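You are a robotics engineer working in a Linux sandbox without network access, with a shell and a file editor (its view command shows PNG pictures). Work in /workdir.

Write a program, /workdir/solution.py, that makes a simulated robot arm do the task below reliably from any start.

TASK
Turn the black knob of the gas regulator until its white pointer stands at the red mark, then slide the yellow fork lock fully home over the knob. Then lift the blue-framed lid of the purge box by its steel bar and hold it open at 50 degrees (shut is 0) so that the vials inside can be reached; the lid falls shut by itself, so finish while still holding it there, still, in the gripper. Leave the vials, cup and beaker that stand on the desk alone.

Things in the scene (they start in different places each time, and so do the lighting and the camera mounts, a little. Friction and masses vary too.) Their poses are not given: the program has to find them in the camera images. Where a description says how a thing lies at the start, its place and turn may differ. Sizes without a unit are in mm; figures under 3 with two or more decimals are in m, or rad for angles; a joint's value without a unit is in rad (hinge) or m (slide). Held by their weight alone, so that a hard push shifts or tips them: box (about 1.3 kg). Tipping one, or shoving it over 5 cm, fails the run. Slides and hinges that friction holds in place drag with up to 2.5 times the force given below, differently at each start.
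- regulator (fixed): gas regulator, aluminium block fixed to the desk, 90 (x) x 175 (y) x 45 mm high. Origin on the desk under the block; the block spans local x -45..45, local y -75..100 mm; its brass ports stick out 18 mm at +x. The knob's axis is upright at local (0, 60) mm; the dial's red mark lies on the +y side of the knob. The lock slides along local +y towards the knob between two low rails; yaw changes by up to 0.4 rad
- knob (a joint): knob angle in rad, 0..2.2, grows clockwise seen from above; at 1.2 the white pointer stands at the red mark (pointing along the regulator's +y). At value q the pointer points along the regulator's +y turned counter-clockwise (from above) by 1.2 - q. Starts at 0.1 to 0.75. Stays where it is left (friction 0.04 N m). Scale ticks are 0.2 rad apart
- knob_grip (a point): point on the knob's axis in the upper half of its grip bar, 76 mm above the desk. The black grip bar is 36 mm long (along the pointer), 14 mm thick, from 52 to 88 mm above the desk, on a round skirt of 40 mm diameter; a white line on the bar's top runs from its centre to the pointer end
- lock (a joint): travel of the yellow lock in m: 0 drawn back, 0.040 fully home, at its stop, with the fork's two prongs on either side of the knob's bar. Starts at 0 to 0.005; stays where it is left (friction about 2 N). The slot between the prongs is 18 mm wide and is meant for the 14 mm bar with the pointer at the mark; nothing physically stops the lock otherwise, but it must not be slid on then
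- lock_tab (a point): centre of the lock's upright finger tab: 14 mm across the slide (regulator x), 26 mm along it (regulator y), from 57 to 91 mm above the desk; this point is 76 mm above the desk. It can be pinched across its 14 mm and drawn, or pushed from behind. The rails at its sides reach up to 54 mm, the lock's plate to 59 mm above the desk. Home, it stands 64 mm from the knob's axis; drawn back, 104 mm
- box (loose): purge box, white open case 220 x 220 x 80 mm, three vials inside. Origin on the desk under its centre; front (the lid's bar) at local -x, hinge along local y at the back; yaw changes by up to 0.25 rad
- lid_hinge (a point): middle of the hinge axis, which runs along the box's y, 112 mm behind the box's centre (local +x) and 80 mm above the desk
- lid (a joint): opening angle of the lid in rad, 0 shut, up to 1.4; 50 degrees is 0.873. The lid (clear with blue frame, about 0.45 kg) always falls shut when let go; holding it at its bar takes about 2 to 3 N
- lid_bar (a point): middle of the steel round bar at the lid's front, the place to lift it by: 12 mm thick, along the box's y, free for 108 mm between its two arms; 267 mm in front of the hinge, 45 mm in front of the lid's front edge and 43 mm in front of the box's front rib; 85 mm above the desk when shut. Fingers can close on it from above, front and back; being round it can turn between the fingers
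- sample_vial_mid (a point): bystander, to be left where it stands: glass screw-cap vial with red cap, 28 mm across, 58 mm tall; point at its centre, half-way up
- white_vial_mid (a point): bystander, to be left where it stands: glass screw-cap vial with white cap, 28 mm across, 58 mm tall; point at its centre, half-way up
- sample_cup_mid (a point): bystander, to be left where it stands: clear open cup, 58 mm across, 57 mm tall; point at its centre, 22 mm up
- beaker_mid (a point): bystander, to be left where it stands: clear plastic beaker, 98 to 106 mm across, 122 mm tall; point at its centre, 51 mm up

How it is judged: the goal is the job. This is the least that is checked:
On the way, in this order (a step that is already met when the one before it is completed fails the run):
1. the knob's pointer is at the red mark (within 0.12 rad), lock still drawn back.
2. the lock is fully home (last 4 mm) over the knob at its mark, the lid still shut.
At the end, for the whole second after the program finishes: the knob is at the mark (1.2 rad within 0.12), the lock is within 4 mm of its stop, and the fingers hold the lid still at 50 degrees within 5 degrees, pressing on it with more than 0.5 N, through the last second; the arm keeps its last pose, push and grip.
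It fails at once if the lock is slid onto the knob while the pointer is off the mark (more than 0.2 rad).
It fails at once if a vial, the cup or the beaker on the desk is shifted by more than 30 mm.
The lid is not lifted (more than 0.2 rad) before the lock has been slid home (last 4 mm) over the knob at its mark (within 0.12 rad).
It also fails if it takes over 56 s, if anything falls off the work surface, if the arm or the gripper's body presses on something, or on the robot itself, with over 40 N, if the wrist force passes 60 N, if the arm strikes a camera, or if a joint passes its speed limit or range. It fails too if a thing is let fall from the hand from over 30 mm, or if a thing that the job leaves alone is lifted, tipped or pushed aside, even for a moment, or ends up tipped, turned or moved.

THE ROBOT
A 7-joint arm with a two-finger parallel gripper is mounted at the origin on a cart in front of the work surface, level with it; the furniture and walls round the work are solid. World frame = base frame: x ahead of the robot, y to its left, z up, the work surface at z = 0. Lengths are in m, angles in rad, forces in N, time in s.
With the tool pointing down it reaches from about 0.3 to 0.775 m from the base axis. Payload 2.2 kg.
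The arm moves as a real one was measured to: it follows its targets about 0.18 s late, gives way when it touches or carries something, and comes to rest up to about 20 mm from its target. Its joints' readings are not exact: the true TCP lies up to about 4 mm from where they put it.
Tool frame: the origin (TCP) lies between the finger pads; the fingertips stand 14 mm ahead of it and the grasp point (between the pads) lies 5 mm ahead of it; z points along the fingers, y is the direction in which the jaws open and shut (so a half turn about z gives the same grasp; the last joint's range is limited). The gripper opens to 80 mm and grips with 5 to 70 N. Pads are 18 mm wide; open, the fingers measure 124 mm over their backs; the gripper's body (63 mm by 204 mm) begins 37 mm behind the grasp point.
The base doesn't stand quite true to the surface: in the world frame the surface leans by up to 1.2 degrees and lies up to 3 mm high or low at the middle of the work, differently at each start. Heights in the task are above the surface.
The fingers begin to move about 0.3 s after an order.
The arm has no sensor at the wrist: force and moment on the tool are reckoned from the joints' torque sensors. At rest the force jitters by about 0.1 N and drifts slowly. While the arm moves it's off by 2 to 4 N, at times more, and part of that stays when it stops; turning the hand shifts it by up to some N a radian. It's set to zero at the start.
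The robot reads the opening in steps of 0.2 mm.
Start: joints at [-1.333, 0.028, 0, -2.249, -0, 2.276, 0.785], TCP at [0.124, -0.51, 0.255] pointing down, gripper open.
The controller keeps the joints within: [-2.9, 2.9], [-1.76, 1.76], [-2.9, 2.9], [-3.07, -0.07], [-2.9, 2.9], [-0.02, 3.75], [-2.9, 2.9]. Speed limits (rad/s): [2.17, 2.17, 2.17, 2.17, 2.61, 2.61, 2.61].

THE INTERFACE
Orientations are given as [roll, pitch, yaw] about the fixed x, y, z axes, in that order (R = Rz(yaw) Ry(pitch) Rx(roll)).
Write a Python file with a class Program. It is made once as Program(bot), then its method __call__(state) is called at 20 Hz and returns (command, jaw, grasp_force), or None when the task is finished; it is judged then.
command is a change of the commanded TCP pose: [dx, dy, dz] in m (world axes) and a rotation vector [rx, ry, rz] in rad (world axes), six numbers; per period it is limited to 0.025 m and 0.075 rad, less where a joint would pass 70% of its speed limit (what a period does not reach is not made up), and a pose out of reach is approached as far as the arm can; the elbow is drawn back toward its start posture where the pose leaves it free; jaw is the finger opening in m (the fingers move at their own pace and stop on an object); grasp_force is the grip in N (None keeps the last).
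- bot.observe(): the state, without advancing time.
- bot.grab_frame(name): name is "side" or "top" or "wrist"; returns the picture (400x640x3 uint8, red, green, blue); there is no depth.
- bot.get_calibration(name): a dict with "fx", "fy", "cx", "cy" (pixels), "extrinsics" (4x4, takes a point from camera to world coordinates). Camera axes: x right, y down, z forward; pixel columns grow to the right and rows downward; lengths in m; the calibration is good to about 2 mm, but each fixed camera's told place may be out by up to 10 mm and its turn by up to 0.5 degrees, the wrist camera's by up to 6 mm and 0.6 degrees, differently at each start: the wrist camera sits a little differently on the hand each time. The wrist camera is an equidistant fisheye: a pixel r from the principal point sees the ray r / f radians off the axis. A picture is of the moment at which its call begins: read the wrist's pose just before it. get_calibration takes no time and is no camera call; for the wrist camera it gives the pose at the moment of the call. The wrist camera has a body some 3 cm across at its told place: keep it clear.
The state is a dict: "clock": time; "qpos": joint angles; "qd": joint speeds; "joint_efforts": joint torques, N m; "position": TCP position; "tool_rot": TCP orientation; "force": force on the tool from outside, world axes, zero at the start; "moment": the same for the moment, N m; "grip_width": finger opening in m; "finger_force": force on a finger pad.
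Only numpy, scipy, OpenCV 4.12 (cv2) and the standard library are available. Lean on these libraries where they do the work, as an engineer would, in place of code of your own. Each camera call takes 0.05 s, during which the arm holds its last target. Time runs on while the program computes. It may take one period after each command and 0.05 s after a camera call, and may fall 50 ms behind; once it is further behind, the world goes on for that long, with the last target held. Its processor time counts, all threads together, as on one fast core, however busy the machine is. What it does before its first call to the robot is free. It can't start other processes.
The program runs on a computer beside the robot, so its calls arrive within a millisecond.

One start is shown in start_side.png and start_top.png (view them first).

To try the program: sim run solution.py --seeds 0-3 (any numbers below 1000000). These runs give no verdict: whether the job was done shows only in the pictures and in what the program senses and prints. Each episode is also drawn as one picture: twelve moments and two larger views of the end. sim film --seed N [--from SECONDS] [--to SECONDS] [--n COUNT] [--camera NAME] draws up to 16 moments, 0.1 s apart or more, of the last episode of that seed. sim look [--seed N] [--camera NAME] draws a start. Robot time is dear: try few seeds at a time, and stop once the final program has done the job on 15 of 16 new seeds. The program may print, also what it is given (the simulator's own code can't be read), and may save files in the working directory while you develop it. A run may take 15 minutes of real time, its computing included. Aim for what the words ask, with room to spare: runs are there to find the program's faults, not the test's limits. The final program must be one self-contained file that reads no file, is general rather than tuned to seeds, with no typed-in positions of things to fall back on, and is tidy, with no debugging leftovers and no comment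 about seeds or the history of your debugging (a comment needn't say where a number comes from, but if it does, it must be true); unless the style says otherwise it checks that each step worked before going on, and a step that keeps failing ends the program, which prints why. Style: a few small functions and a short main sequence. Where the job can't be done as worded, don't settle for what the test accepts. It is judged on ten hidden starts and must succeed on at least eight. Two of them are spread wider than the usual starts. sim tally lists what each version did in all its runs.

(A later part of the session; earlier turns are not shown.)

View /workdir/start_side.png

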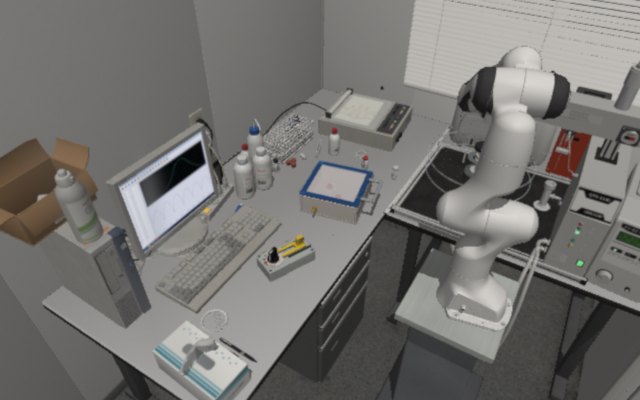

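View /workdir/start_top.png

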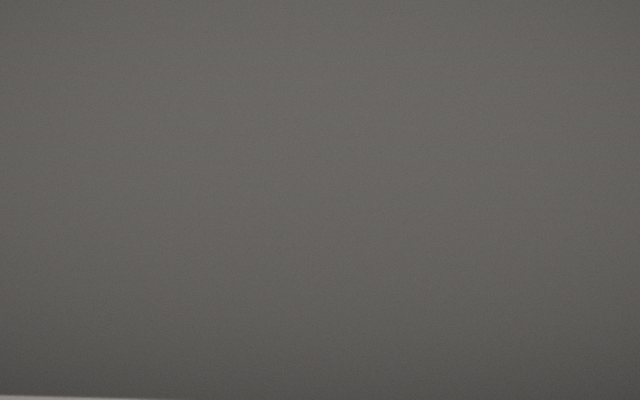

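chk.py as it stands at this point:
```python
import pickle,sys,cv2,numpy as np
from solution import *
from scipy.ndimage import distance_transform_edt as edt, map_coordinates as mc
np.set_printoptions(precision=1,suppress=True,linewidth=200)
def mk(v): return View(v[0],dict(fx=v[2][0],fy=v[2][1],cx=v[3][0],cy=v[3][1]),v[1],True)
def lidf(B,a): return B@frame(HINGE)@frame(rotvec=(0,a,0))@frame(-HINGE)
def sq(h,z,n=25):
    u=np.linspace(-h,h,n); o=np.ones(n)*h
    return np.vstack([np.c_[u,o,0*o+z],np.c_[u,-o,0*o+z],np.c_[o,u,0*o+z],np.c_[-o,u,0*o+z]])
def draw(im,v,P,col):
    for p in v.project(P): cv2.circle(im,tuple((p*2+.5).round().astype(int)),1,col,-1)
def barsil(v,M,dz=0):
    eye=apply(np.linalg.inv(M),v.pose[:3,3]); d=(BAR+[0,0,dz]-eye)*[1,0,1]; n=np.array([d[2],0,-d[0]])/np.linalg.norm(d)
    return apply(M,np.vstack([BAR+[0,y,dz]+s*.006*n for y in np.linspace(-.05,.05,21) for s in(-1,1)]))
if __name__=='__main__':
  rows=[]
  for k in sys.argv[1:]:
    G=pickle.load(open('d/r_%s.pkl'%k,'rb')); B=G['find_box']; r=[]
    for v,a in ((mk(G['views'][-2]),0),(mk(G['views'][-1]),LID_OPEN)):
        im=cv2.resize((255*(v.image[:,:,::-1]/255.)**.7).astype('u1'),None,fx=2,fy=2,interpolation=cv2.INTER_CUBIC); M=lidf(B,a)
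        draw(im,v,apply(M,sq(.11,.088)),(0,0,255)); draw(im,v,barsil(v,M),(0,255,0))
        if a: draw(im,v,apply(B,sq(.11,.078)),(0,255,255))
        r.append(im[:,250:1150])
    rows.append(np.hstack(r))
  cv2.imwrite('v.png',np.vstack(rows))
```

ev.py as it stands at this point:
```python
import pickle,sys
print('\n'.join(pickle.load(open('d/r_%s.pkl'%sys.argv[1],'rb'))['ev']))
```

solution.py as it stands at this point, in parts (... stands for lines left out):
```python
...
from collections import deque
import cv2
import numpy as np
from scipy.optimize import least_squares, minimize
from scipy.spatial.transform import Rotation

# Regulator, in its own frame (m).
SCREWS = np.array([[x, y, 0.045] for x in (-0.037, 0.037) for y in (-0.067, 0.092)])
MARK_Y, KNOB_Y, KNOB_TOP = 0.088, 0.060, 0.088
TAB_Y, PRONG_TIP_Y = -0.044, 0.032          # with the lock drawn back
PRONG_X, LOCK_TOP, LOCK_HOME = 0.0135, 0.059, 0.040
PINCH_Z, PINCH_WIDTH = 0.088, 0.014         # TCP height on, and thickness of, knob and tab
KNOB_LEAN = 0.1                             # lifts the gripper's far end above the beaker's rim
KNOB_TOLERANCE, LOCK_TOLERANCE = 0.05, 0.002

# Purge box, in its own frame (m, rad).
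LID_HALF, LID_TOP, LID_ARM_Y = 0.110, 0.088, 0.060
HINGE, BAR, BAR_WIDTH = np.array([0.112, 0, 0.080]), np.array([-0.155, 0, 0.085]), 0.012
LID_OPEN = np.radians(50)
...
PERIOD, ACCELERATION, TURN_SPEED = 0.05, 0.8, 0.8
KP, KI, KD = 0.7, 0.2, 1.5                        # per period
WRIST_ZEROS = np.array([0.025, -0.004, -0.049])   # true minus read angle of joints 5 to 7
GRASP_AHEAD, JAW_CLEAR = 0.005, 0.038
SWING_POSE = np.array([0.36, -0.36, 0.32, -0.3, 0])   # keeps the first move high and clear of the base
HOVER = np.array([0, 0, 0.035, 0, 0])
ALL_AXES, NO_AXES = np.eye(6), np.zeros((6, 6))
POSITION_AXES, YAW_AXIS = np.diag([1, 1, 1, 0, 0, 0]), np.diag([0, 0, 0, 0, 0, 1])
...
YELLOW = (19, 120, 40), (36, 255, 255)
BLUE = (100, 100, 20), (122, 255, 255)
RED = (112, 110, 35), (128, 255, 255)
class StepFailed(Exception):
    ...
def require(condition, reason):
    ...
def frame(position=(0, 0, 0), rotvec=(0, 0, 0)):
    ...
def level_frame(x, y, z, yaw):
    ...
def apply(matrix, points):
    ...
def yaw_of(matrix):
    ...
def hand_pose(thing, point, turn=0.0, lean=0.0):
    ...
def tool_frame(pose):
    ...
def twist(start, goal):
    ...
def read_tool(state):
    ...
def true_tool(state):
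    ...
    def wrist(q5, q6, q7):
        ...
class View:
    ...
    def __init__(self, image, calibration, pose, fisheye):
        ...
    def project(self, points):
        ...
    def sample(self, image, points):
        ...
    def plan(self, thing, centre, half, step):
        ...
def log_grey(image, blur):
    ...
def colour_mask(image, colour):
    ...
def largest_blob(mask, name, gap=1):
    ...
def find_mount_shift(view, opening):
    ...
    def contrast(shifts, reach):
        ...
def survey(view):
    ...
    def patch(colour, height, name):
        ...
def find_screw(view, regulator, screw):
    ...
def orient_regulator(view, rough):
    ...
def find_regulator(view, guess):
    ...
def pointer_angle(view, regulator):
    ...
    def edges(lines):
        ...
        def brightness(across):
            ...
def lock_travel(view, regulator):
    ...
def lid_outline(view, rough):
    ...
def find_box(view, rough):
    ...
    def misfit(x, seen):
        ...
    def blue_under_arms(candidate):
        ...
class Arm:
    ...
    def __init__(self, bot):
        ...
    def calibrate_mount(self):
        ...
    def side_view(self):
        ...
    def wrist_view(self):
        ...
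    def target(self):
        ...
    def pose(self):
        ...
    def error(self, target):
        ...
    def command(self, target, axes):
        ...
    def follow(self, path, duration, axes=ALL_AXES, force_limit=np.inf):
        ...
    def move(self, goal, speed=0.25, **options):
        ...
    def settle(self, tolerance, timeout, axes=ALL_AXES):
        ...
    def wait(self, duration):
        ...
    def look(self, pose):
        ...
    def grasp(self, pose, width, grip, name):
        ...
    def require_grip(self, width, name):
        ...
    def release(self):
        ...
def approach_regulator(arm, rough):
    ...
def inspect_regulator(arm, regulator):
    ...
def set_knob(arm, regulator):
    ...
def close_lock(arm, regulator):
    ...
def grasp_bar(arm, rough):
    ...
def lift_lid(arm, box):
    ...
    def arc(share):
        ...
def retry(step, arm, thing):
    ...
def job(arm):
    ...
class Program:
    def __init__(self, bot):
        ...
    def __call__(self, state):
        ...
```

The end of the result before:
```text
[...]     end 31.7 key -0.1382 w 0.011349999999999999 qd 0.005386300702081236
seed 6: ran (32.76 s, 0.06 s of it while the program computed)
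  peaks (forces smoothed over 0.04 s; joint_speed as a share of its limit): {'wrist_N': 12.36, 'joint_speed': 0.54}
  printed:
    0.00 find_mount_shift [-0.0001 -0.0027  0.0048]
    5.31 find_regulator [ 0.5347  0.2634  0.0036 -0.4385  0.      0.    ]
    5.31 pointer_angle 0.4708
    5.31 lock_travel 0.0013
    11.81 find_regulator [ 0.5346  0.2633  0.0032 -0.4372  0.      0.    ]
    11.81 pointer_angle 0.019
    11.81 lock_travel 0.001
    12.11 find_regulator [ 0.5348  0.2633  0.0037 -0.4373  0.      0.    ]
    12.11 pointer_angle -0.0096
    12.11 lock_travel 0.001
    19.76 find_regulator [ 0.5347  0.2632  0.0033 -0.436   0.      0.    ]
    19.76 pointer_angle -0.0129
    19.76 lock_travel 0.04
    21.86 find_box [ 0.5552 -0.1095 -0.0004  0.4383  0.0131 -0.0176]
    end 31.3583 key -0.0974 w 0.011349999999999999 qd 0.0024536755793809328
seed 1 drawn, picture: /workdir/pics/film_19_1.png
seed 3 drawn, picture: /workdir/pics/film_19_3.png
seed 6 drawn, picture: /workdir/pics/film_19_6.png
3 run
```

```bash
cd /workdir; cat > chk3.py <<'E'
from chk import *
import glob,os
from scipy.optimize import minimize
keys=sys.argv[1:] or [f[4:-4] for f in sorted(glob.glob('d/r_*'),key=os.path.getmtime)]
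tiles=[]
for k in keys:
    G=pickle.load(open('d/r_%s.pkl'%k,'rb'))
    if 'find_box' not in G: print(k,'no box'); continue
    B=G['find_box']; v=mk(G['views'][-1]); bl=cv2.GaussianBlur((v.image[...,2].astype('f4')-v.image[...,0])/(v.image.mean(2)+10).astype('f4'),(0,0),1)
    # rear outer edge of the lid's top and inner edge of its front rail, as (shift, angle)
    y=np.linspace(-.04,.085,25)
    def line(x,M): return v.sample(bl,apply(M,np.c_[0*y+x,y,0*y+.088])[None]).mean()
    def sc(d,a):
        M=lidf(B@frame((d,0,0)),a); return line(.107,M)-line(.113,M)+line(-.0915,M)-line(-.0885,M)
    S=[(sc(d,a),d,a) for d in np.arange(-.015,.016,.001) for a in np.radians(np.arange(44,56,.3))]
    _,d,a=max(S)
    L=G['log']; st=L[-1][0]; bar=apply(np.linalg.inv(B),apply(true_tool(st),[0,0,.005]))-HINGE
    az=np.degrees(np.arcsin(bar[2]/.26705)-np.arctan(5/267))
    kn=[(true_tool(l[0]),l[1]) for l in L if l[1][4]>.09 and l[1][2]<G['find_regulator'][2,3]+.10]
    endz=min(min(apply(T,[0,.1,-.0326])[2],apply(T,[0,.08,-.0326])[2]) for T,_ in kn)-G['find_regulator'][2,3]
    tail=np.array([l[0]['position'] for l in L[-20:]])
    print(k,'shift %.0f lid(vis) %.1f lid(arm) %.1f | body end z %.1f | last s move %.2f mm, pad %.0f N'%(d*1e3,np.degrees(a),az,endz*1e3,np.ptp(tail,axis=0).max()*1e3,st['finger_force']))
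    tiles.append(np.hstack([G['views'][-3][0][10:260,220:420,::-1],cv2.resize(v.image[:,140:520,::-1],(238,250))]))
tiles+=[tiles[0]*0]*(-len(tiles)%4)
cv2.imwrite('v.png',np.vstack([np.hstack(tiles[i:i+4]) for i in range(0,len(tiles),4)]))
E
python3 chk3.py -0.0784 -0.1382 -0.0974; python3 ev.py -0.1382; python3 chk.py -0.0784 -0.0974; sim film --seed 3 --from 6 --to 11 --n 8
```

View /workdir/v.png

```text
-0.0784 shift 3 lid(vis) 48.8 lid(arm) 50.6 | body end z 127.0 | last s move 0.23 mm, pad 20 N
-0.1382 shift 3 lid(vis) 49.1 lid(arm) 50.4 | body end z 125.0 | last s move 0.01 mm, pad 20 N
-0.0974 shift 0 lid(vis) 49.7 lid(arm) 50.6 | body end z 128.2 | last s move 0.27 mm, pad 20 N
1.70 follow 1.70 err [13.3  2.1 -0.3  8.1  3.3 42.1] w 37.9 F [-4.1 -0.1 -2.3]
4.30 follow 2.60 err [ 0.9  7.9  0.9 -6.8  0.8 26.4] w 37.9 F [ 0.7 -2.9  0.9]
4.45 settle 0.15 err [-2.   0.5  1.8 -6.8 -4.6  1.4] w 37.9 F [-1.7 -1.1  0.5]
5.15 follow 0.70 err [ -2.2   1.   -7.7  -1.   -5.4 104.1] w 37.9 F [ 3.7  0.5 -1.6]
5.35 settle 0.20 err [-1.3 -0.5  1.6 -3.3 -3.1 12.8] w 37.9 F [-0.5  0.9  0.1]
6.65 follow 1.30 err [ 0.2  6.5 -5.1  4.7  0.9 62.9] w 37.9 F [1.4 0.5 3.7]
6.85 settle 0.20 err [-0.4  0.5  2.2 -1.2  1.1 -0.1] w 37.9 F [-1.2 -1.5 -2. ]
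7.75 follow 0.90 err [-0.2  1.  -2.3  0.9 -1.  -0.1] w 37.9 F [ 1.5  0.1 -0.1]
7.90 settle 0.15 err [ 0.3  0.3 -0.3  0.5 -0.9 -0.2] w 37.9 F [ 0.2 -0.3 -0. ]
8.75 follow 0.85 err [ 0.5 -0.1  1.9 -0.  -1.2  1.2] w 14.8 F [-1.9 -0.9  2.7]
10.00 follow 1.25 err [  0.6  -0.6   1.7  21.  -15.6 -61.4] w 14.3 F [-2.   0.2 -2.8]
10.25 settle 0.25 err [  0.6  -0.6   1.7  20.1 -15.5   3.1] w 14.3 F [-0.3  0.3 -0.4]
10.90 follow 0.50 err [ 0.8 -1.   0.2  7.4  3.7  2.2] w 37.7 F [ 2.7  0.7 -0.8]
11.45 follow 0.55 err [-2.9 -2.8 12.3 -2.7  1.2  0. ] w 37.9 F [-1.1  1.1 -3.7]
12.40 follow 0.95 err [ 3.6 -7.4  7.2 -8.1  5.2 -0.3] w 37.9 F [ 0.9 -1.   2.9]
12.60 settle 0.20 err [ 2.2  0.3 -0.2 -3.8  1.6 -0.5] w 37.9 F [-0.1  1.5 -1.5]
12.75 follow 0.15 err [ 2.9  0.5 -0.5 -1.3 -0.3 -1.3] w 37.9 F [-0.2 -0.1 -0.5]
12.90 settle 0.15 err [ 3.   0.6 -0.4 -0.6 -1.  -1.6] w 37.9 F [-0.3  0.1  0.3]
13.80 follow 0.90 err [ 3.7  0.9 -6.3 11.9  0.9 -2.4] w 37.9 F [-0.7 -0.8  3.3]
13.95 settle 0.15 err [-0.8  1.   1.2 10.7 -0.4 -2.1] w 37.9 F [ 0.7  0.2 -0.6]
14.85 follow 0.90 err [-0.9 -0.4 -2.9  0.5  0.1 -0.5] w 37.9 F [-1.2 -0.3 -0.6]
15.05 settle 0.20 err [-0.7 -0.2 -0.3 -0.3 -0.7  0.1] w 37.9 F [-0.6 -0.2 -0.4]
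15.90 follow 0.85 err [ 0.  -0.1 -0.1 -3.6 -2.8  1.2] w 14.1 F [-1.8 -1.8  3.1]
17.20 follow 1.30 err [ -1.4   2.1   0.1 -10.5  -9.8 -10.1] w 14.1 F [  4.2 -10.1   1.7]
17.85 settle 0.65 err [ -1.4   2.1   0.1 -10.4  -9.7  -8.8] w 14.1 F [-0.5  2.7  0. ]
18.50 follow 0.50 err [ -0.1  -0.3  -0.  -12.9  -6.1   0.1] w 37.7 F [ 2.7  5.4 -4.1]
19.05 follow 0.55 err [ -2.5  -2.   12.3 -12.5   3.3  -9.5] w 37.9 F [-0.   0.3 -1.9]
19.90 follow 0.85 err [ 0.  -3.4  5.4 -0.4  2.7  1.4] w 37.9 F [1.4 1.5 2.2]
20.05 settle 0.15 err [ 2.3 -0.4  0.4  0.6  0.8  4. ] w 37.9 F [-1.1  1.3 -0.1]
22.05 follow 2.00 err [  2.1 -11.7   3.9  10.1  -3.4 -30.5] w 37.9 F [-1.  -0.3 -1.4]
22.25 settle 0.20 err [-1.1  0.1  1.2  7.4 -4.9 -1.9] w 37.9 F [-0.8 -0.6 -0.1]
23.65 follow 1.40 err [ -0.8   3.8 -11.2   1.1  -2.3   3.5] w 37.9 F [ 1.2 -0.2  0.4]
23.85 settle 0.20 err [ 1.   0.3  0.9  2.3 -1.9 -0.1] w 37.9 F [-2.1  0.4  1.4]
24.75 follow 0.90 err [ 2.8 -1.2 -2.6  1.5 -1.4  6.6] w 37.9 F [ 0.5 -0.5 -0. ]
25.10 settle 0.35 err [ 0.6 -0.5 -0.1 -0.3  0.6  8. ] w 37.9 F [-0.8  0.9 -0.5]
25.95 follow 0.85 err [-0.1 -0.7 -0.  -3.9  3.1  9.5] w 11.3 F [-2.4  0.5  4.4]
30.00 follow 4.05 err [  1.7  -1.   -1.1 -31.4  17.9   9.7] w 11.3 F [ 0.8  3.7 -2.4]
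30.15 settle 0.15 err [  0.7   0.3  -1.3 -31.3  18.    9.6] w 11.3 F [-0.6 -0.6  0.8]
31.70 follow 1.55 err [  0.3   0.7  -1.2 -32.2  18.    9.7] w 11.3 F [ 0.4 -0.1 -0.4]
picture: /workdir/pics/part_0_3.png
```

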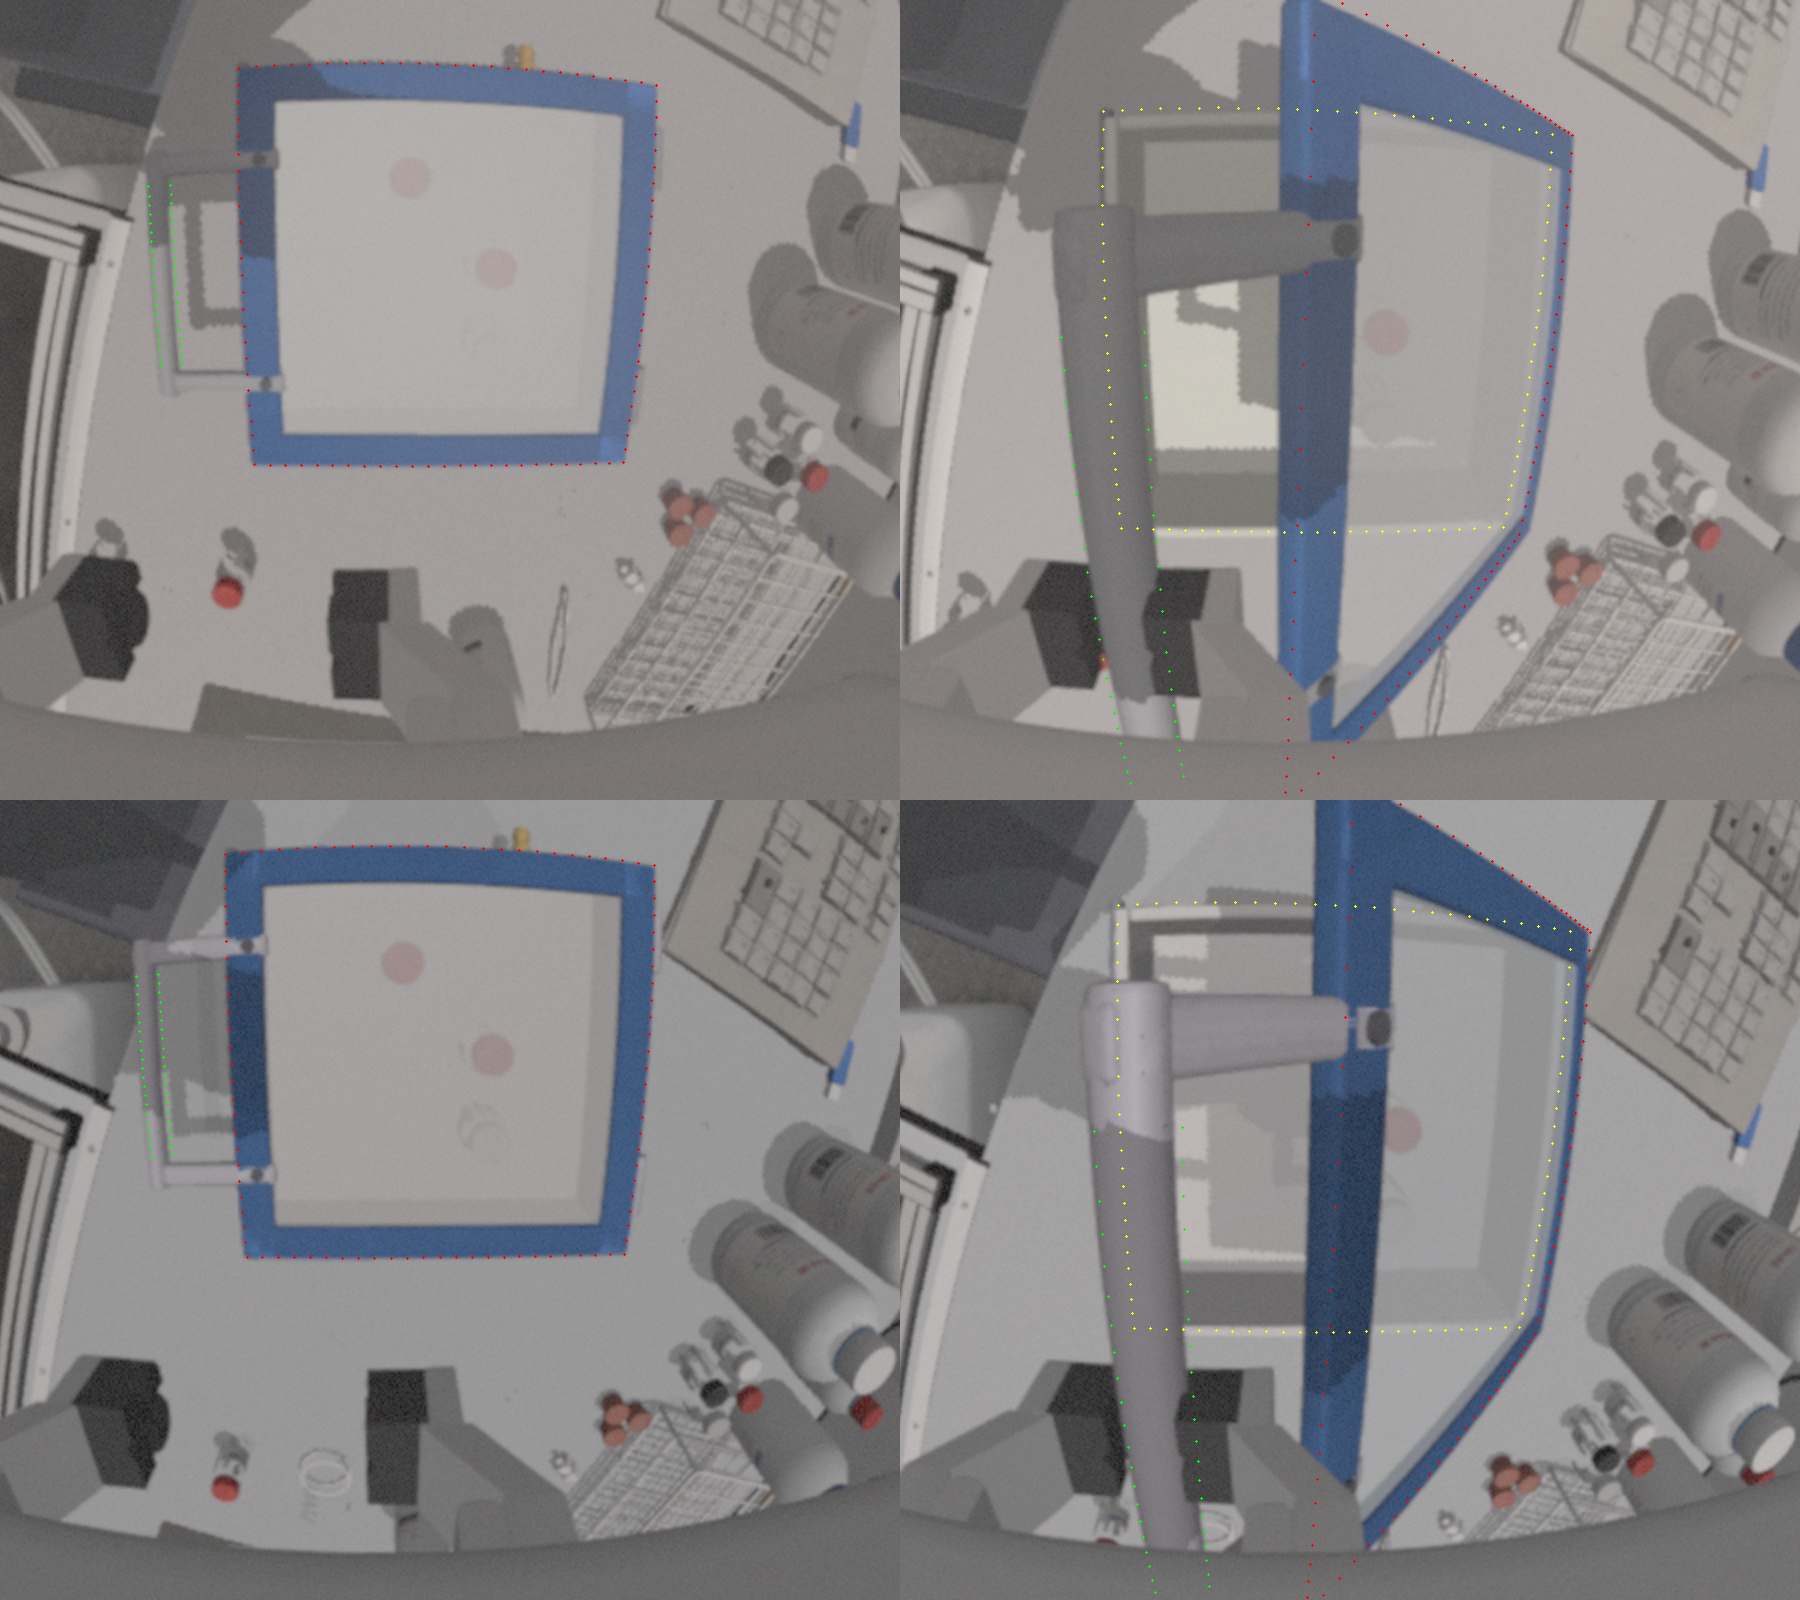

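```bash
cd /workdir; sed -i 's/^PINCH_Z, PINCH_WIDTH = 0.088/PINCH_Z, PINCH_WIDTH = 0.089/; s/^KNOB_LEAN = 0.1  /KNOB_LEAN = 0.12 /' solution.py; cat solution.py; cat > rob.py <<'E'
from chk import *
import glob
# vision under harsher light and rougher guesses
rng=np.random.default_rng(0); bad=0;n=0;E=[]
def dist(im):
    g=rng.uniform(.55,1.5)*rng.uniform(.9,1.1,3); return (im*g+rng.normal(0,2,im.shape)).clip(0,255).astype('u1')
for f in sorted(glob.glob('d/r_*')):
    G=pickle.load(open(f,'rb')); R=G['find_regulator'];B=G['find_box']; V=G['views']; c=G['side0'][1]
    for i in range(15):
        n+=1
        try:
            a,b=survey(View(dist(G['side0'][0]),c,c['extrinsics'],False))
            w=lambda v:mk((dist(v[0]),)+v[1:])
            r=orient_regulator(w(V[0]),a); v=w(V[1]); r=find_regulator(v,r); p=pointer_angle(v,r)-pointer_angle(mk(V[1]),r)
            v=w(V[-3]); r=find_regulator(v,r); bb=find_box(w(V[-2]),b)
            E.append([np.linalg.norm((r-R)[:3,3])*1e3,p*100,pointer_angle(v,r)*100,lock_travel(v,r)*1e3-40,np.linalg.norm(apply(bb,BAR)-apply(B,BAR))*1e3])
        except StepFailed as e: print(f,e)
print(n,np.abs(E).max(0),np.abs(E).mean(0))
for f in sorted(glob.glob('d/start*')):
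    d=pickle.load(open(f,'rb')); im,c=d['wrist'];H=np.linalg.inv(read_tool(d['st']))@c['extrinsics']
    print(np.ptp([find_mount_shift(View(dist(im),c,H,True),.0806) for i in range(6)],axis=0)*1e3,end='')
E
python3 rob.py
```

```text
"""Set the regulator's knob, slide its lock home, then hold the purge box's lid open.

The side camera finds both things roughly; the wrist camera measures them from above.
Frames are 4x4 matrices. A hand pose is (x, y, z, yaw, lean): the tool points down,
and the lean raises the +y end of the gripper's body.
"""
from collections import deque

import cv2
import numpy as np
from scipy.optimize import least_squares, minimize
from scipy.spatial.transform import Rotation

# Regulator, in its own frame (m).
SCREWS = np.array([[x, y, 0.045] for x in (-0.037, 0.037) for y in (-0.067, 0.092)])
MARK_Y, KNOB_Y, KNOB_TOP = 0.088, 0.060, 0.088
TAB_Y, PRONG_TIP_Y = -0.044, 0.032          # with the lock drawn back
PRONG_X, LOCK_TOP, LOCK_HOME = 0.0135, 0.059, 0.040
PINCH_Z, PINCH_WIDTH = 0.089, 0.014         # TCP height on, and thickness of, knob and tab
KNOB_LEAN = 0.12                            # lifts the gripper's far end above the beaker's rim
KNOB_TOLERANCE, LOCK_TOLERANCE = 0.05, 0.002

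# Purge box, in its own frame (m, rad).
LID_HALF, LID_TOP, LID_ARM_Y = 0.110, 0.088, 0.060
HINGE, BAR, BAR_WIDTH = np.array([0.112, 0, 0.080]), np.array([-0.155, 0, 0.085]), 0.012
LID_OPEN = np.radians(50)

# Robot (m, rad, s).
PERIOD, ACCELERATION, TURN_SPEED = 0.05, 0.8, 0.8
KP, KI, KD = 0.7, 0.2, 1.5                        # per period
WRIST_ZEROS = np.array([0.025, -0.004, -0.049])   # true minus read angle of joints 5 to 7
GRASP_AHEAD, JAW_CLEAR = 0.005, 0.038
SWING_POSE = np.array([0.36, -0.36, 0.32, -0.3, 0])   # keeps the first move high and clear of the base
HOVER = np.array([0, 0, 0.035, 0, 0])
ALL_AXES, NO_AXES = np.eye(6), np.zeros((6, 6))
POSITION_AXES, YAW_AXIS = np.diag([1, 1, 1, 0, 0, 0]), np.diag([0, 0, 0, 0, 0, 1])

# HSV ranges; red is taken with the red and blue channels swapped, so its hue does not wrap.
YELLOW = (19, 120, 40), (36, 255, 255)
BLUE = (100, 100, 20), (122, 255, 255)
RED = (112, 110, 35), (128, 255, 255)


class StepFailed(Exception):
    pass


def require(condition, reason):
    if not condition:
        raise StepFailed(reason)


# ---------------------------------------------------------------- geometry

def frame(position=(0, 0, 0), rotvec=(0, 0, 0)):
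    matrix = np.eye(4)
    matrix[:3, :3], matrix[:3, 3] = Rotation.from_rotvec(rotvec).as_matrix(), position
    return matrix


def level_frame(x, y, z, yaw):
    return frame((x, y, z), (0, 0, yaw))


def apply(matrix, points):
    return np.asarray(points) @ matrix[:3, :3].T + matrix[:3, 3]


def yaw_of(matrix):
    return np.arctan2(matrix[1, 0], matrix[0, 0])


def hand_pose(thing, point, turn=0.0, lean=0.0):
    """Hand pose at a point of a thing, the jaws along the thing's x axis turned by `turn`."""
    return np.append(apply(thing, point), (yaw_of(thing) + np.pi / 2 + turn, lean))


def tool_frame(pose):
    return frame(pose[:3], Rotation.from_euler("xyz", (np.pi - pose[4], 0, pose[3])).as_rotvec())


def twist(start, goal):
    """Shift and rotation vector, in world axes, from one frame to another."""
    turn = Rotation.from_matrix(goal[:3, :3] @ start[:3, :3].T).as_rotvec()
    return np.append(goal[:3, 3] - start[:3, 3], turn)


def read_tool(state):
    return frame(state["position"], Rotation.from_euler("xyz", state["tool_rot"]).as_rotvec())


def true_tool(state):
    """Tool frame, corrected for the zero errors of the wrist joints."""
    def wrist(q5, q6, q7):
        quarter = (np.pi / 2, 0, 0)
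        return (level_frame(0, 0, 0, q5) @ frame(rotvec=quarter) @ level_frame(0, 0, 0, q6)
                @ frame((0.088, 0, 0), quarter) @ level_frame(0, 0, 0.2056, q7 - np.pi / 4))
    angles = state["qpos"][4:]
    return read_tool(state) @ np.linalg.inv(wrist(*angles)) @ wrist(*(angles + WRIST_ZEROS))


# ---------------------------------------------------------------- vision

class View:
    """A picture and the pose of the camera that took it."""

    def __init__(self, image, calibration, pose, fisheye):
        self.image, self.pose, self.fisheye = image, pose, fisheye
        self.focal = np.array([calibration["fx"], calibration["fy"]])
        self.centre = np.array([calibration["cx"], calibration["cy"]])

    def project(self, points):
        local = apply(np.linalg.inv(self.pose), points)
        sideways, depth = local[..., :2], local[..., 2:]
        if not self.fisheye:
            return sideways / depth * self.focal + self.centre
        radius = np.linalg.norm(sideways, axis=-1, keepdims=True) + 1e-12
        return sideways / radius * np.arctan2(radius, depth) * self.focal + self.centre

    def sample(self, image, points):
        """Values of `image` at a two-dimensional array of points."""
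        return cv2.remap(image, self.project(points).astype(np.float32), None, cv2.INTER_LINEAR)

    def plan(self, thing, centre, half, step):
        """Rectified picture of a level patch of a thing's frame, and its pixels' points there."""
        x, y = np.meshgrid(*(np.arange(-h, h + step / 2, step) for h in np.broadcast_to(half, 2)))
        points = np.dstack([x, y, np.zeros_like(x)]) + centre
        return self.sample(self.image, apply(thing, points)), points


def log_grey(image, blur):
    """Log brightness, in which an edge is about as strong in shadow as in light."""
    return cv2.GaussianBlur(np.log(image.mean(axis=2, dtype=np.float32) + 10), (0, 0), blur)


def colour_mask(image, colour):
    order = cv2.COLOR_BGR2HSV if colour is RED else cv2.COLOR_RGB2HSV
    return cv2.inRange(cv2.cvtColor(image, order), *colour)


def largest_blob(mask, name, gap=1):
    """The biggest patch of a mask, parts up to `gap` pixels apart counting as one."""
    joined = cv2.dilate(mask, np.ones((gap, gap), np.uint8))
    count, labels, stats, _ = cv2.connectedComponentsWithStats(joined)
    require(count > 1, f"cannot see the {name}")
    return (labels == 1 + stats[1:, cv2.CC_STAT_AREA].argmax()) & (mask > 0)


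def find_mount_shift(view, opening):
    """Error of the wrist camera's told place, from the black pads' edges against the fingers.

    `view` is posed in the tool frame.
    """
    edge = np.vstack([np.linspace((0.0079, 0.0094, 0.0117), (0.0079, 0.0094, -0.0023), 8),
                      np.linspace((0.0071, 0.0080, -0.0036), (-0.0062, 0.0080, -0.0036), 10)])
    edge[:, 1] += opening / 2
    edge = np.vstack([edge, edge * (1, -1, 1)])
    outward = np.sign(edge) * (0, 1, 0)
    grey = log_grey(view.image, 0.8)

    def contrast(shifts, reach):
        points = edge - np.reshape(shifts, (-1, 1, 3))
        rise = view.sample(grey, points + reach * outward) - view.sample(grey, points - reach * outward)
        return np.minimum(rise, 0.6).mean(axis=1)

    grid = np.mgrid[-8:9, -8:9, -8:9].reshape(3, -1).T * 0.001
    start = grid[contrast(grid, 0.0009).argmax()]
    best = minimize(lambda shift: -contrast(shift, 0.0004)[0], start, method="Nelder-Mead",
                    options={"initial_simplex": start + 0.0007 * np.eye(4, 3), "xatol": 5e-5})
    require(-best.fun > 0.15, "cannot see the finger pads")
    return best.x


def survey(view):
    """Rough frames of the lock and of the box (up to a quarter turn) within the arm's reach."""
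    def patch(colour, height, name):
        image, points = view.plan(np.eye(4), (0.53, 0, height), (0.27, 0.6), 0.003)
        return points[largest_blob(colour_mask(image, colour), name, gap=9)][:, :2]

    lock = patch(YELLOW, LOCK_TOP, "yellow lock").mean(axis=0)
    centre, size, angle = cv2.minAreaRect(patch(BLUE, LID_TOP, "blue lid").astype(np.float32))
    require(min(size) > LID_HALF, "the blue thing seen is too small to be the lid")
    bearing = np.arctan2(centre[1], centre[0])
    yaw = bearing + (np.radians(angle) - bearing + np.pi / 4) % (np.pi / 2) - np.pi / 4
    return level_frame(*lock, 0, 0), level_frame(*centre, 0, yaw)


def find_screw(view, regulator, screw):
    """Pixel of the dark screw head near its expected place, and how well it matches."""
    image, points = view.plan(regulator, screw, 0.018, 0.0004)
    disc = np.clip(np.hypot(*np.mgrid[-14:15, -14:15]) - 8.5, 0, 1).astype(np.float32)
    match = cv2.matchTemplate(log_grey(image, 0.5), disc, cv2.TM_CCOEFF_NORMED)
    _, score, _, (column, row) = cv2.minMaxLoc(match)
    return view.project(apply(regulator, points[row + 14, column + 14])), score


def orient_regulator(view, rough):
    """Approximate frame of the regulator, from the yellow lock and the red mark."""
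    image, points = view.plan(rough, (0, 0.02, 0.050), 0.13, 0.001)
    lock = points[largest_blob(colour_mask(image, YELLOW), "yellow lock")].mean(axis=0)
    mark = points[largest_blob(colour_mask(image, RED), "red mark")].mean(axis=0)
    turn = np.arctan2(lock[0] - mark[0], mark[1] - lock[1])
    return rough @ level_frame(*mark[:2], 0, turn) @ frame((0, -MARK_Y, 0))


def find_regulator(view, guess):
    """Exact frame of the regulator, from its four corner screws or the best three."""
    pixels, scores = map(np.array, zip(*(find_screw(view, guess, screw) for screw in SCREWS)))
    for count in (4, 3):
        used = np.argsort(-scores)[:count]
        fit = least_squares(
            lambda x: (view.project(apply(guess @ level_frame(*x), SCREWS)) - pixels)[used].ravel(),
            np.zeros(4))
        if scores[used].min() > 0.6 and np.abs(fit.fun).max() < 1.5:
            return guess @ level_frame(*fit.x)
    raise StepFailed("cannot see the regulator's screws")


def pointer_angle(view, regulator):
    """Angle of the knob's white line from the red mark, counter-clockwise from above."""
    grey = log_grey(view.image, 1.0)
    radii = np.linspace(0.003, 0.016, 14)

    def edges(lines):
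        """Contrast at the left and right edge of each line (angle, sideways offset)."""
        angle, offset = np.reshape(lines, (-1, 2)).T[..., None]

        def brightness(across):
            x = across * np.cos(angle) - radii * np.sin(angle)
            y = across * np.sin(angle) + radii * np.cos(angle) + KNOB_Y
            points = np.dstack([x, y, np.full_like(x, KNOB_TOP)])
            return view.sample(grey, apply(regulator, points)).mean(axis=1)
        return np.array([brightness(offset + side * 0.0008) - brightness(offset + side * 0.0025)
                         for side in (-1, 1)])

    grid = np.mgrid[-1.1:1.4:0.04, -0.003:0.0031:0.0005].reshape(2, -1).T
    start = grid[edges(grid).min(axis=0).argmax()]
    best = minimize(lambda line: -edges(line).mean(), start, method="Nelder-Mead",
                    options={"initial_simplex": start + np.eye(3, 2) * (0.04, 0.0005), "xatol": 1e-3})
    require(edges(best.x).min() > 0.2, "cannot see the knob's white line")
    return best.x[0]


def lock_travel(view, regulator):
    """How far the lock has slid, from the tips of its prongs."""
    tips = []
    for x in (-PRONG_X, PRONG_X):
        image, points = view.plan(regulator, (x, 0.04, LOCK_TOP), (0.002, 0.045), 0.00025)
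        prong = largest_blob(colour_mask(image, YELLOW), "lock's prongs", gap=5)
        tips.append(points[prong.mean(axis=1) > 0.5, 0, 1].max(initial=-1))
    return max(tips) - PRONG_TIP_Y


def lid_outline(view, rough):
    """Points of `rough`, at the lid's height, where the blue has faded half-way."""
    image, points = view.plan(rough, (0, 0, LID_TOP), 0.18, 0.0008)
    near = np.ones((7, 7), np.uint8)
    blueness = cv2.GaussianBlur(image[..., 2].astype(np.float32) - image[..., 0], (0, 0), 1)
    half_blue = blueness > (cv2.dilate(blueness, near) + cv2.erode(blueness, near)) / 2
    blue = colour_mask(image, BLUE)
    blue = largest_blob(cv2.erode(blue, near) | cv2.dilate(blue, near) * half_blue, "blue lid", gap=25)
    contours, _ = cv2.findContours(blue.astype(np.uint8), cv2.RETR_EXTERNAL, cv2.CHAIN_APPROX_NONE)
    columns, rows = np.vstack(contours)[::4, 0].T
    return points[rows, columns]


def find_box(view, rough):
    """Frame of the box, from the outline of its shut lid seen from above."""
    outline = lid_outline(view, rough)
    centre, _, angle = cv2.minAreaRect(outline[:, :2].astype(np.float32))
    box = rough @ level_frame(*centre, 0, (np.radians(angle) + np.pi / 4) % (np.pi / 2) - np.pi / 4)
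    outline = apply(rough, outline)

    def misfit(x, seen):
        to_lid = np.linalg.inv(box @ frame((0, 0, LID_TOP)) @ frame(x[:3], x[3:]))
        eye, seen = apply(to_lid, view.pose[:3, 3]), apply(to_lid, seen)
        on_lid = eye + (seen - eye) * eye[2] / (eye[2] - seen[:, 2:])
        return np.abs(on_lid[:, :2]).max(axis=1) - (LID_HALF - 0.0004)   # a contour runs half a pixel inside

    outline = outline[misfit(np.zeros(6), outline) > -0.010]
    fit = least_squares(misfit, np.zeros(6), args=(outline,), loss="cauchy", f_scale=0.0006)
    require(np.sum(np.abs(fit.fun) < 0.001) > 170, "the blue outline does not fit the lid")
    box = box @ frame((0, 0, LID_TOP)) @ frame(fit.x[:3], fit.x[3:]) @ frame((0, 0, -LID_TOP))

    def blue_under_arms(candidate):
        return sum(colour_mask(view.plan(candidate, (0.007 - LID_HALF, y, LID_TOP), 0.003, 0.001)[0], BLUE).mean()
                   for y in (-LID_ARM_Y, LID_ARM_Y))

    # The front is the side where the bar's two steel arms cover the blue frame.
    return min((box @ level_frame(0, 0, 0, turn) for turn in (0, np.pi / 2, -np.pi / 2)), key=blue_under_arms)


# ---------------------------------------------------------------- motion

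class Arm:
    """Servo and cameras. Its motions are generators that yield one command a period."""

    def __init__(self, bot):
        self.bot, self.state = bot, bot.observe()
        self.jaw, self.grip = 0.08, 20.0
        self.targets = deque([self.pose()] * 8, maxlen=8)
        self.sent_target, self.sent_correction = self.pose(), np.zeros(6)
        self.trim = self.free_trim = self.last_error = np.zeros(6)
        self.mount = np.linalg.inv(read_tool(self.state)) @ bot.get_calibration("wrist")["extrinsics"]

    def calibrate_mount(self):
        view = View(self.bot.grab_frame("wrist"), self.bot.get_calibration("wrist"), self.mount, True)
        self.mount = frame(find_mount_shift(view, self.state["grip_width"])) @ self.mount

    def side_view(self):
        calibration = self.bot.get_calibration("side")
        return View(self.bot.grab_frame("side"), calibration, calibration["extrinsics"], False)

    def wrist_view(self):
        pose = true_tool(self.bot.observe()) @ self.mount
        return View(self.bot.grab_frame("wrist"), self.bot.get_calibration("wrist"), pose, True)

    @property
    def target(self):
        return self.targets[-1]

    def pose(self):
        tool = true_tool(self.state)
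        yaw = (yaw_of(tool) + np.pi / 2) % (2 * np.pi) - np.pi / 2
        return np.append(tool[:3, 3], (yaw, np.arcsin(tool[2, 1])))

    def error(self, target):
        return twist(true_tool(self.state), tool_frame(target))

    def command(self, target, axes):
        """One period: the target's own step, plus PID feedback on `axes` against joint friction."""
        self.targets.append(target)
        error = self.error(np.mean(list(self.targets)[:-2], axis=0))   # older targets: the arm lags
        self.trim = self.trim + KI * axes @ error
        correction = self.trim + axes @ (KP * error + KD * (error - self.last_error))
        step = twist(tool_frame(self.sent_target), tool_frame(target)) + correction - self.sent_correction
        self.sent_target, self.sent_correction, self.last_error = target, correction, error
        return step, self.jaw, self.grip

    def follow(self, path, duration, axes=ALL_AXES, force_limit=np.inf):
        """Ease along path(0..1), giving up if the force on the tool changes by over `force_limit`."""
        force = self.state["force"]
        for share in np.linspace(0, 1, int(duration / PERIOD) + 2)[1:]:
            require(np.linalg.norm(self.state["force"] - force) < force_limit, "the hand met an obstacle")
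            yield self.command(path(share * share * (3 - 2 * share)), axes)

    def move(self, goal, speed=0.25, **options):
        start = self.target
        distance, turn = np.linalg.norm((goal - start)[:3]), abs(goal[3] - start[3])
        duration = max(distance / speed, np.sqrt(6 * distance / ACCELERATION), turn / TURN_SPEED)
        yield from self.follow(lambda share: start + share * (goal - start), duration, **options)

    def settle(self, tolerance, timeout, axes=ALL_AXES):
        """Servo until the hand has stayed near its target for a moment, or time is up."""
        near = 0
        for _ in range(int(timeout / PERIOD)):
            yield self.command(self.target, axes)
            error = axes @ self.error(self.target)
            close = np.linalg.norm(error[:3]) < tolerance and abs(error[5]) < 8 * tolerance
            near = near + 1 if close else 0
            if near == 3:
                return

    def wait(self, duration):
        yield from self.follow(lambda _: self.target, duration, axes=NO_AXES)

    def look(self, pose):
        yield from self.move(pose)
        yield from self.settle(0.006, timeout=0.6)
        return self.wrist_view()

    def grasp(self, pose, width, grip, name):
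        """Come down on a thing from above and close the fingers on it."""
        yield from self.move(pose + HOVER)
        yield from self.settle(0.004, timeout=1.0)
        yield from self.move(pose, speed=0.04, force_limit=15)
        yield from self.settle(0.0015, timeout=1.2)
        self.jaw, self.grip, self.free_trim = 0.0, grip, self.trim
        yield from self.wait(0.8)
        self.require_grip(width, name)

    def require_grip(self, width, name):
        require(abs(self.state["grip_width"] - width) < 0.004 and self.state["finger_force"] > 2,
                f"the fingers do not hold the {name} (opening {self.state['grip_width'] * 1000:.1f} mm)")

    def release(self):
        """Stop pushing, so that the hand does not spring away, then let go and rise."""
        self.targets.extend([self.pose()] * len(self.targets))
        self.jaw = JAW_CLEAR
        for trim in np.linspace(self.trim, self.free_trim, 4)[1:]:
            self.trim = trim
            yield self.command(self.target, NO_AXES)
        yield from self.wait(0.45)
        yield from self.move(self.target + HOVER)


# ---------------------------------------------------------------- the job

def approach_regulator(arm, rough):
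    view = yield from arm.look(hand_pose(rough, (-0.025, 0, 0.26)))
    return orient_regulator(view, rough)


def inspect_regulator(arm, regulator):
    """Look down on the regulator; returns its frame, the pointer's angle and the lock's travel."""
    view = yield from arm.look(hand_pose(regulator, (-0.025, -0.018, 0.205)))
    regulator = find_regulator(view, regulator)
    return regulator, pointer_angle(view, regulator), lock_travel(view, regulator)


def set_knob(arm, regulator):
    regulator, angle, _ = yield from inspect_regulator(arm, regulator)
    if abs(angle) > KNOB_TOLERANCE:
        knob = (0, KNOB_Y, PINCH_Z)
        yield from arm.grasp(hand_pose(regulator, knob, angle, KNOB_LEAN), PINCH_WIDTH, 25, "knob")
        yield from arm.move(hand_pose(regulator, knob, 0, KNOB_LEAN), axes=YAW_AXIS, force_limit=30)
        yield from arm.settle(0.001, timeout=1.2, axes=YAW_AXIS)
        yield from arm.release()
        regulator, angle, _ = yield from inspect_regulator(arm, regulator)
    require(abs(angle) <= KNOB_TOLERANCE, f"the pointer is {angle:.2f} rad off the mark")
    return regulator


def close_lock(arm, regulator):
    regulator, angle, travel = yield from inspect_regulator(arm, regulator)
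    if travel < LOCK_HOME - LOCK_TOLERANCE and abs(angle) < 2 * KNOB_TOLERANCE:
        slide = np.append(regulator[:3, 1], (0, 0, 0))
        along_slide = np.outer(slide, slide)
        tab, past_stop = (hand_pose(regulator, (0, TAB_Y + y, PINCH_Z)) for y in (travel, LOCK_HOME + 0.003))
        yield from arm.grasp(tab, PINCH_WIDTH, 20, "lock's tab")
        yield from arm.move(past_stop, speed=0.03, axes=along_slide, force_limit=30)
        yield from arm.settle(0.0005, timeout=0.7, axes=along_slide)
        yield from arm.release()
        regulator, angle, travel = yield from inspect_regulator(arm, regulator)
    require(abs(angle) < 2 * KNOB_TOLERANCE, f"the pointer has moved {angle:.2f} rad off the mark")
    require(travel >= LOCK_HOME - LOCK_TOLERANCE, f"the lock stands at {travel * 1000:.1f} mm")


def grasp_bar(arm, rough):
    view = yield from arm.look(hand_pose(rough, (-0.055, -0.03, 0.33)))
    box = find_box(view, rough)
    yield from arm.grasp(hand_pose(box, BAR + (0, 0, GRASP_AHEAD)), BAR_WIDTH, 20, "lid's bar")
    return box


def lift_lid(arm, box):
    """Carry the bar round the hinge with the hand upright; the bar turns between the pads."""
    start, lever = arm.target, BAR - HINGE

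    def arc(share):
        shift = Rotation.from_euler("y", share * LID_OPEN).apply(lever) - lever
        return start + np.append(box[:3, :3] @ shift, (0, 0))

    yield from arm.follow(arc, duration=4.0, axes=POSITION_AXES, force_limit=25)
    yield from arm.settle(0.003, timeout=1.0, axes=POSITION_AXES)
    yield from arm.wait(1.5)
    arm.require_grip(BAR_WIDTH, "lid's bar")
    off = np.degrees(np.linalg.norm(arm.error(arm.target)[:3]) / np.linalg.norm(lever))
    require(off < 2.5, f"the lid is {off:.1f} degrees off its opening angle")


def retry(step, arm, thing):
    """Run a step up to three times, letting go and rising after a failure."""
    for _ in range(2):
        try:
            return (yield from step(arm, thing))
        except StepFailed as reason:
            print(f"Trying again: {reason}")
        yield from arm.release()
    return (yield from step(arm, thing))


def job(arm):
    regulator, box = survey(arm.side_view())
    arm.calibrate_mount()
    arm.jaw = JAW_CLEAR
    yield from arm.move(SWING_POSE)
    regulator = yield from retry(approach_regulator, arm, regulator)
    regulator = yield from retry(set_knob, arm, regulator)
    yield from retry(close_lock, arm, regulator)
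    box = yield from retry(grasp_bar, arm, box)
    yield from lift_lid(arm, box)


class Program:
    def __init__(self, bot):
        self.arm = Arm(bot)
        self.steps = job(self.arm)

    def __call__(self, state):
        self.arm.state = state
        try:
            return next(self.steps, None)
        except StepFailed as reason:
            print(f"Stopped: {reason}")
            return None
d/r_-0.0784.pkl cannot see the regulator's screws
d/r_-0.0974.pkl cannot see the regulator's screws
d/r_-0.0974.pkl cannot see the regulator's screws
d/r_-0.0974.pkl cannot see the regulator's screws
d/r_-0.1382.pkl cannot see the regulator's screws
d/r_-0.1382.pkl cannot see the regulator's screws
60 [   0.5    1.5    1.6 1072.     3.1] [ 0.2  0.2  0.6 24.2  1.2]
[0.1 0.  0.1][0.1 0.  0.1][0.1 0.  0. ][0. 0. 0.][0. 0. 0.][0.1 0.  0. ][0.  0.  0.1][0.1 0.  0.1]
```

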